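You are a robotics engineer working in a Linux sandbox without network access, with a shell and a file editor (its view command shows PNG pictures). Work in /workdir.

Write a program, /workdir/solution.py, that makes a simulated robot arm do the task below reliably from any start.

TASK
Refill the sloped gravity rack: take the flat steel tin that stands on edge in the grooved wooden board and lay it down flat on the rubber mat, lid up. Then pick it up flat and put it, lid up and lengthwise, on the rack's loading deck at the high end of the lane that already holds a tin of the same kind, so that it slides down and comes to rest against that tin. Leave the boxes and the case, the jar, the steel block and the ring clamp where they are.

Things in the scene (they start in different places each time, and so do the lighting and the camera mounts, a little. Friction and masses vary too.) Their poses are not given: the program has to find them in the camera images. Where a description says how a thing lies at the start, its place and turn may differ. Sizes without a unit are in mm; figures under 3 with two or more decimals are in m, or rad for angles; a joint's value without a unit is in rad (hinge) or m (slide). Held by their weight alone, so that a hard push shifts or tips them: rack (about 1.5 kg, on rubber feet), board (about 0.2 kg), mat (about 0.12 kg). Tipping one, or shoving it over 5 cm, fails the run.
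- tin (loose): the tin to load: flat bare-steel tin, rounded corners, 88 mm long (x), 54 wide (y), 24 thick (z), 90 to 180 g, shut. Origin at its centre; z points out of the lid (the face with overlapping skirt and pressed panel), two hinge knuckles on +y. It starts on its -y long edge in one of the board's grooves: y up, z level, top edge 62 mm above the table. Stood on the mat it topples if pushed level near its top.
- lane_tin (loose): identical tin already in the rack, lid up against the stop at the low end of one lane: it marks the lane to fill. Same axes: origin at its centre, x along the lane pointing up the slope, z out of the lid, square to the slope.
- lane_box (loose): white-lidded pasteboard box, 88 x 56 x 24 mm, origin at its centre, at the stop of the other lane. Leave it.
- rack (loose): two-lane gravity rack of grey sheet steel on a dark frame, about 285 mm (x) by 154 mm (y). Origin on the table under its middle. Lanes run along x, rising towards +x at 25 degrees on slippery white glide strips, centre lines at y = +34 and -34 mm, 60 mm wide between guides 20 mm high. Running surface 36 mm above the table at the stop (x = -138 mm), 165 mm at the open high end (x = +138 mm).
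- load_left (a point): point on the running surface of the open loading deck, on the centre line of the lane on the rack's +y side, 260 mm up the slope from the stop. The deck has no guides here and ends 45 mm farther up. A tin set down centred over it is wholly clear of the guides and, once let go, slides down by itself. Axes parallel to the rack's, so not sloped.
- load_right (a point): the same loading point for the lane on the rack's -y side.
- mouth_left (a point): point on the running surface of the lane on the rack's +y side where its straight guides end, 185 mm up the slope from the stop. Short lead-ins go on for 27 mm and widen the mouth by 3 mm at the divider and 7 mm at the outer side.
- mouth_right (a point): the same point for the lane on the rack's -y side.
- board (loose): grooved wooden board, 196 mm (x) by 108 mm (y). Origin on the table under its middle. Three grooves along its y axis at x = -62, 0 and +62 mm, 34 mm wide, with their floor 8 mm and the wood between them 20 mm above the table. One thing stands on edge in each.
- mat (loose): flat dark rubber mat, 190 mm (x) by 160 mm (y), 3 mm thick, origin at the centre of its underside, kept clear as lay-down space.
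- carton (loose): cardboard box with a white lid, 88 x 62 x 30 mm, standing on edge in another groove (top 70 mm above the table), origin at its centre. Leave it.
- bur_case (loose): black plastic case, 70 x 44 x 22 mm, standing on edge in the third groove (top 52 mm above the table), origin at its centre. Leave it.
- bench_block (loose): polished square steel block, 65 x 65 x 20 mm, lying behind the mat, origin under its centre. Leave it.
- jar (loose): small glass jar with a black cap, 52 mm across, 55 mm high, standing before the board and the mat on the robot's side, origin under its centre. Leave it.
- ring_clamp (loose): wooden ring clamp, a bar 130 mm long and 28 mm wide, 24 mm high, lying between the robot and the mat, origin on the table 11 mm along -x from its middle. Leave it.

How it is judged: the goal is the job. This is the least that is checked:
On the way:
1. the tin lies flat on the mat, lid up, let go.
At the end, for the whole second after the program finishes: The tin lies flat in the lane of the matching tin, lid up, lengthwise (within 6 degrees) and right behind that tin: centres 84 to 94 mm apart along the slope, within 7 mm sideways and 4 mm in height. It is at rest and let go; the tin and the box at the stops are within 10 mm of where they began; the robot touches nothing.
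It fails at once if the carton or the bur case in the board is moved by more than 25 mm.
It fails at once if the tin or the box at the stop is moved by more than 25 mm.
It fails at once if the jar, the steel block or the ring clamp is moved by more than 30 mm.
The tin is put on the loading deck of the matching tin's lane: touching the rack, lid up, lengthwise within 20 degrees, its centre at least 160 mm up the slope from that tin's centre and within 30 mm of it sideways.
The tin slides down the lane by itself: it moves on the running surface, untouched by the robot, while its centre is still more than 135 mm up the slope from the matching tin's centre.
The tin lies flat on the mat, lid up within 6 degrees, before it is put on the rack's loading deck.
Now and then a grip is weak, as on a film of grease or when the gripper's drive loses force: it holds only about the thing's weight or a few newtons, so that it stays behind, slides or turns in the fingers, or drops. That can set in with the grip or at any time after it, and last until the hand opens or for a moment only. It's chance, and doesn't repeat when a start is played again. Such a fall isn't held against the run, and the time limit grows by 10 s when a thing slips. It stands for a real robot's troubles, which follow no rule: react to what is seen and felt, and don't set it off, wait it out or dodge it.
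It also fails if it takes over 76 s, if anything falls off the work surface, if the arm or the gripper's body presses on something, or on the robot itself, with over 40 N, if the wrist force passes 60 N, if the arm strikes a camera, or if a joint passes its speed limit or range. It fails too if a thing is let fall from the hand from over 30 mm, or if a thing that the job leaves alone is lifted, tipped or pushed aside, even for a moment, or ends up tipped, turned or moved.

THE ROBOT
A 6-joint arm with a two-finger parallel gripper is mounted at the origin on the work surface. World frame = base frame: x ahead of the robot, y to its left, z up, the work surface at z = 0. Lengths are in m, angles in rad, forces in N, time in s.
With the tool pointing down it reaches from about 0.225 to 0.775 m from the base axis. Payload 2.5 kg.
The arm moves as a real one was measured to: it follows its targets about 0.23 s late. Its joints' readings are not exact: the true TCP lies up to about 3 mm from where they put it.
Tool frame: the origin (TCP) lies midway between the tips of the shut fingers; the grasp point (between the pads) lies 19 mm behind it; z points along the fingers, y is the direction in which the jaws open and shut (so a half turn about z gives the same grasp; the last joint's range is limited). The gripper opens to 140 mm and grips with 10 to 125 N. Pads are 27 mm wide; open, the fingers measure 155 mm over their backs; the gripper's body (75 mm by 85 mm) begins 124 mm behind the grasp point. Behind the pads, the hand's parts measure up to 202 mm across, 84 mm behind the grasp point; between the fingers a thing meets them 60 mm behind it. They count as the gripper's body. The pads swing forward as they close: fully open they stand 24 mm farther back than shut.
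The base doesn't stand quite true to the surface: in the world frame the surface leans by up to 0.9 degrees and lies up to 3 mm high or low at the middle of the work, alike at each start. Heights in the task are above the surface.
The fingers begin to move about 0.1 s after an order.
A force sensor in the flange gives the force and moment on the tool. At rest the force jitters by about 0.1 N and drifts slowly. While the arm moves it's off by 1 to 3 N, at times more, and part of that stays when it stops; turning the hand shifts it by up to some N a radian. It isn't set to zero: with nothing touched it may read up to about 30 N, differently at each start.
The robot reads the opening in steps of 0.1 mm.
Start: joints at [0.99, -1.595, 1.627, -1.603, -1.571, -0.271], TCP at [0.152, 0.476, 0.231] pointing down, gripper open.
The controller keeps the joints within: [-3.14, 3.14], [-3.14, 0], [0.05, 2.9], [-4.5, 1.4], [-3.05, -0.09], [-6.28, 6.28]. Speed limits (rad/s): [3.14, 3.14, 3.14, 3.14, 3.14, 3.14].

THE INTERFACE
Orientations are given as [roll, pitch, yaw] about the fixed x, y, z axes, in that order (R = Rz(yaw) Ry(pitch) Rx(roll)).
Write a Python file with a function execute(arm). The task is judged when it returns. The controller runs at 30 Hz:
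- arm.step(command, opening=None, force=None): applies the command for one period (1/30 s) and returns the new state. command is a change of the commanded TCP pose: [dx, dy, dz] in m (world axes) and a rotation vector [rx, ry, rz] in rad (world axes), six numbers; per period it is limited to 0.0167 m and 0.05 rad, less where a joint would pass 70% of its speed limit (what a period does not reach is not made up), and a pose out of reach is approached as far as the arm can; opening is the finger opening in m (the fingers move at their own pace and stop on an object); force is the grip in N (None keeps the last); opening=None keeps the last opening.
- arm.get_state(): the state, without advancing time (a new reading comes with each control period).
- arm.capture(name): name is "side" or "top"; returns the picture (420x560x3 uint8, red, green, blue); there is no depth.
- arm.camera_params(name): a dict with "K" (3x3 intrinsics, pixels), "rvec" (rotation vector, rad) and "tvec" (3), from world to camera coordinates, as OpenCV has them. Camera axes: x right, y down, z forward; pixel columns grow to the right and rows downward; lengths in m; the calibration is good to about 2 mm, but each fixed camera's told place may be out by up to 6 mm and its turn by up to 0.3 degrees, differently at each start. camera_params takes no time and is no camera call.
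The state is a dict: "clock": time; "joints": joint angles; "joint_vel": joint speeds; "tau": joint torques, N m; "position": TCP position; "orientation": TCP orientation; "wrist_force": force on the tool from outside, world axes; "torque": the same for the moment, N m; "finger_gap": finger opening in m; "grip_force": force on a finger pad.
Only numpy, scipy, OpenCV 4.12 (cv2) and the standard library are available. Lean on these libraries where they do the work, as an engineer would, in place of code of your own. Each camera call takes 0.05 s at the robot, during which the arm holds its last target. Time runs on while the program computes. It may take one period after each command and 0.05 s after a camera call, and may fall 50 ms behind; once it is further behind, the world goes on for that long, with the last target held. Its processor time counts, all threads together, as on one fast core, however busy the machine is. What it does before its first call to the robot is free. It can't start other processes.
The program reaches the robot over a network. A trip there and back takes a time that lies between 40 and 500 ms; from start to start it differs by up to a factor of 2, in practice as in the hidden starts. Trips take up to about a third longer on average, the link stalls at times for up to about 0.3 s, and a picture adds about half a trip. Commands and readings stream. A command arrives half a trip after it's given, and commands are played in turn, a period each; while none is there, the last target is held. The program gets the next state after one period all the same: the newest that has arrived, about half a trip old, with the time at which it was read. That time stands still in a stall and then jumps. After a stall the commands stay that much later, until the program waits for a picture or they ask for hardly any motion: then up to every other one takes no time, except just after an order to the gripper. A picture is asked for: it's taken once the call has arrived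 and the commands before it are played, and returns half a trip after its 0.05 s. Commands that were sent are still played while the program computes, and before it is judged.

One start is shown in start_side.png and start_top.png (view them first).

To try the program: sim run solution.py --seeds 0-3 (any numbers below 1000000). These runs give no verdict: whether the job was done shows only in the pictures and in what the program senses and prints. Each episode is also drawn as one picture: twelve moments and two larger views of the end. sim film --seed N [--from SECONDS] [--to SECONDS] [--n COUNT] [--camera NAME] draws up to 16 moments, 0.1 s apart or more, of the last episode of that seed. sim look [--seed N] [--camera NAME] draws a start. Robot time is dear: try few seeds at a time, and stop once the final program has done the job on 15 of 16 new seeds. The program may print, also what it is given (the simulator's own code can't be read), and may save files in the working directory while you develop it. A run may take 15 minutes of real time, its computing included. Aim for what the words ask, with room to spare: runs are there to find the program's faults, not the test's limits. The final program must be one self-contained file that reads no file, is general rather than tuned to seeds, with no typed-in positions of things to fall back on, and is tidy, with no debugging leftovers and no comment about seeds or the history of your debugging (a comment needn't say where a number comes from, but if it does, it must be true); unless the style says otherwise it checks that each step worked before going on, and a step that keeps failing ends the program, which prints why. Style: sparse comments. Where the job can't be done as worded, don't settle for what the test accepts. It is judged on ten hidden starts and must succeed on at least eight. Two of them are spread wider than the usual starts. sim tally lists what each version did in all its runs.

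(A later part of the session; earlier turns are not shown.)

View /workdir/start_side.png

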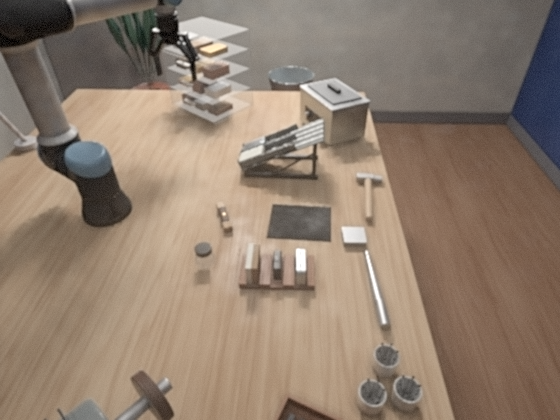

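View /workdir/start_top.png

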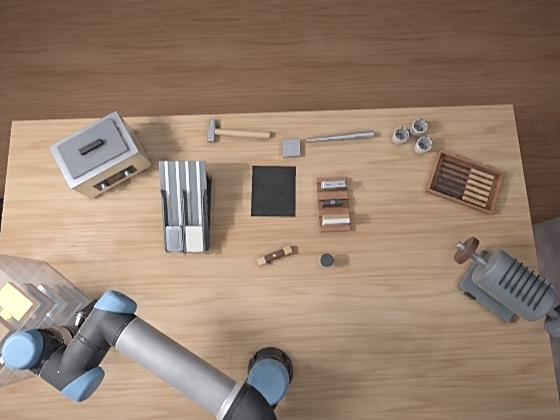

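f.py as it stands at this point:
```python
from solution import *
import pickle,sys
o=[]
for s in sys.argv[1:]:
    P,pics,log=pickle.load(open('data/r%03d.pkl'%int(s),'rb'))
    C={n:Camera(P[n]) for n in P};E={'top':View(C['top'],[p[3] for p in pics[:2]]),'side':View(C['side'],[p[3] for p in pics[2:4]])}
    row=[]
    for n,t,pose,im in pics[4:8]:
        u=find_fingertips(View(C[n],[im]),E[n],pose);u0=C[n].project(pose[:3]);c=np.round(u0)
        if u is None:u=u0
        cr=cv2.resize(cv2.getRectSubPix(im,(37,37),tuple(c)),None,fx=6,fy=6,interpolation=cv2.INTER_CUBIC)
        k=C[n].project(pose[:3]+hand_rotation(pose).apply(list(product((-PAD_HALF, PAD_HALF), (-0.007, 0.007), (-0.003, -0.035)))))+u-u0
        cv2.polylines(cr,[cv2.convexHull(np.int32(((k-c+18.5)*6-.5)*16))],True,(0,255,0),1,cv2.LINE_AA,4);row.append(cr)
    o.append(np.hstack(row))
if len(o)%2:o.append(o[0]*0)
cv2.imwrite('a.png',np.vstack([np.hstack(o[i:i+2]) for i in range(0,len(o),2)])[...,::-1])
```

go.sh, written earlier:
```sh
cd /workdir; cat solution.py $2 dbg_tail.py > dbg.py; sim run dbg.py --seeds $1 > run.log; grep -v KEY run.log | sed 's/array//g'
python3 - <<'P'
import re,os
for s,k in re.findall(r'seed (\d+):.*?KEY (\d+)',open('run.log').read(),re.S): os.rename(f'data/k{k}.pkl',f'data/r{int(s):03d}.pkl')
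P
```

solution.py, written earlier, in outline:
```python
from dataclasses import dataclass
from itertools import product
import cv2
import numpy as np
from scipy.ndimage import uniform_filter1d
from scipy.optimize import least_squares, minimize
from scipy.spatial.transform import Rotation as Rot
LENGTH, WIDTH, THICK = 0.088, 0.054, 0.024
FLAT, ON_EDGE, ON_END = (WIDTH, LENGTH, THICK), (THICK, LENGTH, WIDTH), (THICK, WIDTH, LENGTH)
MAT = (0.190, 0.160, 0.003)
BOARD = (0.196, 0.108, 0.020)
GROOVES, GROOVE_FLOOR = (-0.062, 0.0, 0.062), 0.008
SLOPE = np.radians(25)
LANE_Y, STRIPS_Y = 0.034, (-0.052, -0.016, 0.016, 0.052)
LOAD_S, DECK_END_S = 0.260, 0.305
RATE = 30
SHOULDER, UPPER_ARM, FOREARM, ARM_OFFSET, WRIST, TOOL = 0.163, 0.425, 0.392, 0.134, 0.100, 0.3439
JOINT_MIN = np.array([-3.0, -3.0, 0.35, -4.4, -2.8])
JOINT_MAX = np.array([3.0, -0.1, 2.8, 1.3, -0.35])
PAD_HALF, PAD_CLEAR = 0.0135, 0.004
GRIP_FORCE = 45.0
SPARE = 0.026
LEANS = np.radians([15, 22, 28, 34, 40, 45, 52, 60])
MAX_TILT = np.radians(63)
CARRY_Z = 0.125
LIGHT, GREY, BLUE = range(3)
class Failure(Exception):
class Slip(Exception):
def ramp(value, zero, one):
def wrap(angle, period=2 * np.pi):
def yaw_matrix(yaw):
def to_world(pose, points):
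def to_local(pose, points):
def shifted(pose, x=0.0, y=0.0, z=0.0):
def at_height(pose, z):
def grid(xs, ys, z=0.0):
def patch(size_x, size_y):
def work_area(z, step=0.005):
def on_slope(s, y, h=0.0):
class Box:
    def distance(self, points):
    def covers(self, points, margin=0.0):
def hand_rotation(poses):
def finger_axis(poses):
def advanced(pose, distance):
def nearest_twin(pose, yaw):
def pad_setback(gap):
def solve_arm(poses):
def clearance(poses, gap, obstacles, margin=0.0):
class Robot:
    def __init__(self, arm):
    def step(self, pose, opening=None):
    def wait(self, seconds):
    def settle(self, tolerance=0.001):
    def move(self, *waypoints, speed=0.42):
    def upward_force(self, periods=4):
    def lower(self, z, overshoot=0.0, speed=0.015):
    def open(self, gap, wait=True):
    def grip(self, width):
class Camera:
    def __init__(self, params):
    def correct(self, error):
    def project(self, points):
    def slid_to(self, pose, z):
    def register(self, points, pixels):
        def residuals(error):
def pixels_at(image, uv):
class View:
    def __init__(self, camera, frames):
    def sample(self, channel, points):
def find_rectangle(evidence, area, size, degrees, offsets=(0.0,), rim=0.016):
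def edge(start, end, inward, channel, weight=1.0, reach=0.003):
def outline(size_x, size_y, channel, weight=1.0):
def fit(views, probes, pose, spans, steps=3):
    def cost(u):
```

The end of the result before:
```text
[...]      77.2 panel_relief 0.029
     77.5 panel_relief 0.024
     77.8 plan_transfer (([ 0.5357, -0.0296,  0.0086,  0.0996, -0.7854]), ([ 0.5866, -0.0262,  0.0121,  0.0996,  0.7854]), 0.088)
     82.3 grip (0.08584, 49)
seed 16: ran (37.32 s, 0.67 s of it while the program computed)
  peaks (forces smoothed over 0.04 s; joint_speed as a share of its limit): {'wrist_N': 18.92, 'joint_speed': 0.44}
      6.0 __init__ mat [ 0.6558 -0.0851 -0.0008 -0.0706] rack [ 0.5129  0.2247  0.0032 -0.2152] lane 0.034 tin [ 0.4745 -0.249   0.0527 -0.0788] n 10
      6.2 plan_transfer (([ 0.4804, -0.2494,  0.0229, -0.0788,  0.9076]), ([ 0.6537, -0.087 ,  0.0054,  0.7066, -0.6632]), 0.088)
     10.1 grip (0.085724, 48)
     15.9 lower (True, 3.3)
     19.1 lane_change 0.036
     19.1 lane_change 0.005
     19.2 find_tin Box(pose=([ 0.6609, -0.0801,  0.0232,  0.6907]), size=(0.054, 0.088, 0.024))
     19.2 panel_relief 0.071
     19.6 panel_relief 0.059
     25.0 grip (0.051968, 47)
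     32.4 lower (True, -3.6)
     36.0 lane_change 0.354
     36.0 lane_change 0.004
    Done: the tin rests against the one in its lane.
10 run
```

```bash
cd /workdir; mkdir -p lid; cp data/r0*.pkl lid/; cat > ld.py <<'E'
from solution import *
import pickle,glob
np.set_printoptions(precision=3,suppress=True,linewidth=220)
def load(f):
    P,pics,log=pickle.load(open(f,'rb'))
    C={n:Camera(P[n]) for n in P};E={'top':View(C['top'],[p[3] for p in pics[:2]]),'side':View(C['side'],[p[3] for p in pics[2:4]])}
    pts=[];px={'top':[],'side':[]};i=4
    while abs(pics[i][2][4]-np.radians(48))<1e-6:
        u={n:find_fingertips(View(C[n],[im]),E[n],pose) for n,t,pose,im in pics[i:i+2]}
        if all(x is not None for x in u.values()):
            pts.append(pics[i][2][:3])
            for n in u: px[n].append(u[n]);C[n].register(pts,px[n])
        i+=2
        if i>=len(pics):break
    return C,E,Scene(E['top'],E['side']),pics[i:]
E
cat > t7.py <<'E'
from ld import *
D=[]
for f in sorted(glob.glob('lid/r*.pkl')):
    C,E,sc,pics=load(f);k=int(f[-7:-4]);up=k not in(6,7)
    print(k,np.array([sc.mat.pose[2],sc.rack[2],sc.tin.pose[2]])*1e3,sc.rack[:2],sc.tin.pose[:2])
    for i in range(0,len(pics)-3,2):
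        if pics[i+2][0]=='side':
            t=View(C['top'],[p[3] for p in pics[i:i+2]]);s=View(C['side'],[p[3] for p in pics[i+2:i+4]])
            D.append((k,up,t,s,sc.find_tin(t)));up=not up
pickle.dump(D,open('lid.pkl','wb'))
o=[]
for k,up,t,s,tin in D:
    g=to_world(tin.pose,grid(np.arange(.035,-.035,-.0005),np.arange(.052,-.052,-.0005)));c=[]
    for v in(t,s):
        L=v.sample(LIGHT,g);c.append(np.uint8(np.clip(128+500*np.log(L/np.median(L[55:85,70:140])),0,255)))
    im=np.vstack(c);cv2.putText(im,f'{k} {up}',(2,12),0,.45,255);o.append(im)
while len(o)%8:o.append(o[0]*0)
cv2.imwrite('a.png',np.vstack([np.hstack(o[i:i+8]) for i in range(0,len(o),8)]))
E
python3 t7.py; cp a.png b.png; python3 f.py 5 8 9 10 11 12 13 14 15 16
```

View /workdir/b.png

View /workdir/a.png

```text
0 [ 0.534  2.027 54.664] [0.441 0.311] [ 0.581 -0.375]
1 [ 2.062  4.597 52.985] [0.466 0.203] [ 0.369 -0.381]
2 [-0.331  1.734 54.92 ] [0.459 0.303] [ 0.459 -0.371]
3 [-1.137 -0.562 54.157] [0.491 0.203] [ 0.503 -0.264]
4 [-0.505  1.497 53.817] [0.54  0.182] [ 0.519 -0.324]
5 [ 1.369  3.705 59.071] [0.547 0.252] [ 0.587 -0.254]
6 [-0.268  1.421 52.945] [0.469 0.251] [ 0.505 -0.219]
7 [-0.756  1.67  56.32 ] [0.554 0.185] [ 0.477 -0.316]
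8 [-0.082  1.409 52.988] [0.437 0.246] [ 0.604 -0.307]
9 [ 1.259  1.611 58.438] [0.488 0.181] [ 0.537 -0.269]
11 [ -0.277 -11.143  61.901] [0.411 0.358] [ 0.554 -0.336]
13 [-0.133  1.853 53.26 ] [0.521 0.246] [ 0.486 -0.304]
14 [-0.753  3.222 52.655] [0.513 0.225] [ 0.475 -0.249]
/workdir/t7.py:15: RuntimeWarning: invalid value encountered in log
  L=v.sample(LIGHT,g);c.append(np.uint8(np.clip(128+500*np.log(L/np.median(L[55:85,70:140])),0,255)))
/workdir/t7.py:15: RuntimeWarning: invalid value encountered in cast
  L=v.sample(LIGHT,g);c.append(np.uint8(np.clip(128+500*np.log(L/np.median(L[55:85,70:140])),0,255)))
Traceback (most recent call last):
  File "/workdir/f.py", line 5, in <module>
    P,pics,log=pickle.load(open('data/r%03d.pkl'%int(s),'rb'))
                           ~~~~^^^^^^^^^^^^^^^^^^^^^^^^^^^^^^
FileNotFoundError: [Errno 2] No such file or directory: 'data/r010.pkl'
```

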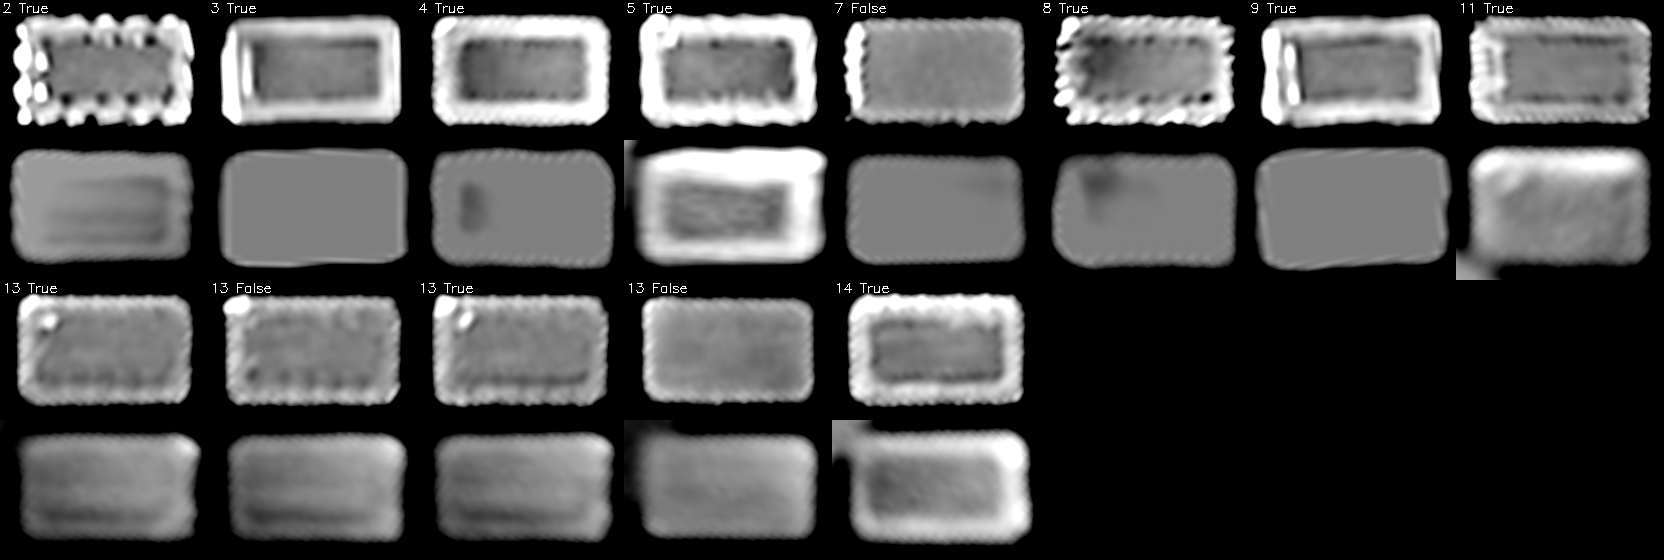

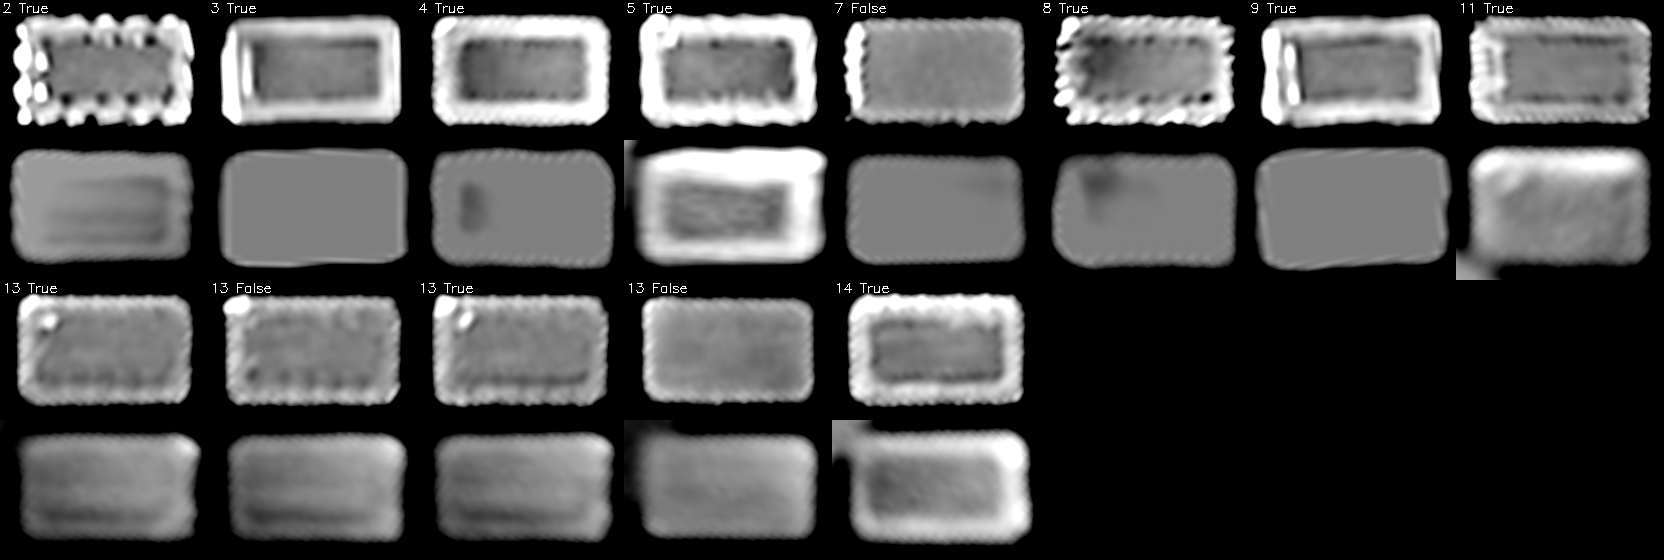

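```bash
cd /workdir; for d in lid data; do mv $d/r014.pkl $d/r016.pkl; mv $d/r011.pkl $d/r012.pkl; mv $d/r009.pkl $d/r010.pkl; done
sed -i "s/seed (\\\\d+):\.\*?KEY/seed (\\\\d+): ran.*?KEY/" go.sh; grep findall go.sh
cat flip.py > flipstop.py; cat >> flipstop.py <<'E'
def _stop(s,top,tin):
    s.look('side',2);raise Failure('sampled')
Job.lid_is_up=_stop
E
bash go.sh 9,11,14,15 flipstop.py | grep -e ^seed -e 'True, ' -e Stopped -e Look -e peaks; for k in 09 11 14 15; do cp data/r0$k.pkl lid/r1$k.pkl; done
sed -i 's/up=k not in(6,7)/up=k not in(6,7) and k<100/; s/;up=not up/;up=up and sum(d[0]==k for d in D)<3/' t7.py; python3 t7.py 2>/dev/null | tail -4; cp a.png b.png;python3 f.py 5 8 9 10 11 12 13 14 15 16
cat > t8.py <<'E'
from ld import *
for k,up,t,s,tin in pickle.load(open('lid.pkl','rb')):
    xs=np.arange(.009,.0225,.0015)
    f=lambda g:np.log(t.sample(LIGHT,to_world(tin.pose,g))).mean(1)
    p=(f(grid(xs,np.linspace(-.026,.026,30)))+f(grid(-xs,np.linspace(-.026,.026,30))))/2
    ys=np.arange(.024,.038,.0015)
    q=(f(grid(np.linspace(-.012,.012,15),ys).transpose(1,0,2))+f(grid(np.linspace(-.012,.012,15),-ys).transpose(1,0,2)))/2
    print(k,up,((p-p[0])*1000).astype(int),((q-q[0])*1000).astype(int))
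E
python3 t8.py
```

View /workdir/a.png

```text
for s,k in re.findall(r'seed (\d+): ran.*?KEY (\d+)',open('run.log').read(),re.S): os.rename(f'data/k{k}.pkl',f'data/r{int(s):03d}.pkl')
seed 9: ran (20.61 s, 0.64 s of it while the program computed)
  peaks (forces smoothed over 0.04 s; joint_speed as a share of its limit): {'wrist_N': 15.32, 'joint_speed': 0.44}
     16.1 lower (True, 0.4)
    Stopped: sampled.
seed 11: ran (20.1 s, 0.66 s of it while the program computed)
  peaks (forces smoothed over 0.04 s; joint_speed as a share of its limit): {'wrist_N': 28.54, 'joint_speed': 0.42}
     15.8 lower (True, 0.3)
    Stopped: sampled.
seed 14: ran (20.66 s, 0.65 s of it while the program computed)
  peaks (forces smoothed over 0.04 s; joint_speed as a share of its limit): {'wrist_N': 17.27, 'joint_speed': 0.45}
     15.6 lower (True, 3.2)
    Stopped: sampled.
seed 15: ran (21.06 s, 0.77 s of it while the program computed)
  peaks (forces smoothed over 0.04 s; joint_speed as a share of its limit): {'wrist_N': 11.25, 'joint_speed': 0.45}
     16.3 lower (True, 3.3)
    Stopped: sampled.
seed 9 drawn, picture: /workdir/pics/film_45_9.png
seed 11 drawn, picture: /workdir/pics/film_45_11.png
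seed 14 drawn, picture: /workdir/pics/film_45_14.png
seed 15 drawn, picture: /workdir/pics/film_45_15.png
109 [ 2.174  6.497 60.76 ] [0.478 0.303] [ 0.499 -0.203]
111 [ 0.55   2.851 54.905] [0.389 0.338] [ 0.406 -0.286]
114 [ 0.411  3.027 54.392] [0.491 0.271] [ 0.434 -0.322]
115 [ 0.652  2.591 54.423] [0.584 0.221] [ 0.671 -0.219]
2 True [  0 -10 -24 -24   3  56 110 151 179] [  0 -17 -48 -10  90 157 163 122 137 240]
3 True [  0  -9 -20  -5  34  87 140 174 183] [  0 -10 -33 -32  40 136 204 195 175 238]
4 True [  0 -11 -27 -14  52 151 232 270 276] [  0 -10 -14  -3  29  82 144 201 248 282]
5 True [  0  -7  -5  24  83 155 218 265 298] [  0 -10 -18 -25 -16  38 142 246 309 335]
7 False [ 0  1  2  4  7 12 22 43 68] [  0   0   0   0   0   1  -4 -17  -6  71]
8 True [  0  -1  -9 -23 -12  40 105 147 163] [  0  -1  -4  -4   7  31  65 108 148 185]
10 True [  0 -10 -20  -9  31  90 147 190 213] [  0 -22  11 105 182 199 166 149 185 267]
12 True [  0  -2 -20 -46 -50 -10  46  81  86] [  0  -3   8  43  77  88  77  71  92 126]
13 True [  0  -1  -5 -10  -7   5  25  50  81] [ 0  7 14 11  5  6 17 39 67 90]
13 True [ 0  0 -3 -7 -6  5 27 56 90] [ 0  0  3  6  7  7 17 42 73 96]
13 True [  0  -2 -10 -21 -21  -4  22  48  72] [ 0  0  9 18 16 10 18 42 71 93]
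13 False [ 0  0 -1  0  5 13 23 41 66] [ 0  3  6 10 16 21 27 38 58 88]
16 True [  0  -8 -19 -16  18  79 135 169 188] [  0   1  -4 -19 -30  -7  54 127 176 190]
109 False [ 0  1  0 -3 -3  0 12 36 69] [ 0  2  6  7  6  6  7  9 18 42]
111 False [ 0  1  2  3  6 11 19 38 74] [ 0  1  1  2  4  8 12 18 30 59]
114 False [ 0  0  1  3  6 13 27 52 75] [ 0  0  0  4 10 17 25 33 47 79]
115 False [ 0  3 13 23 27 28 35 57 86] [ 0  0  1  1  3  6 11 22 44 80]
```

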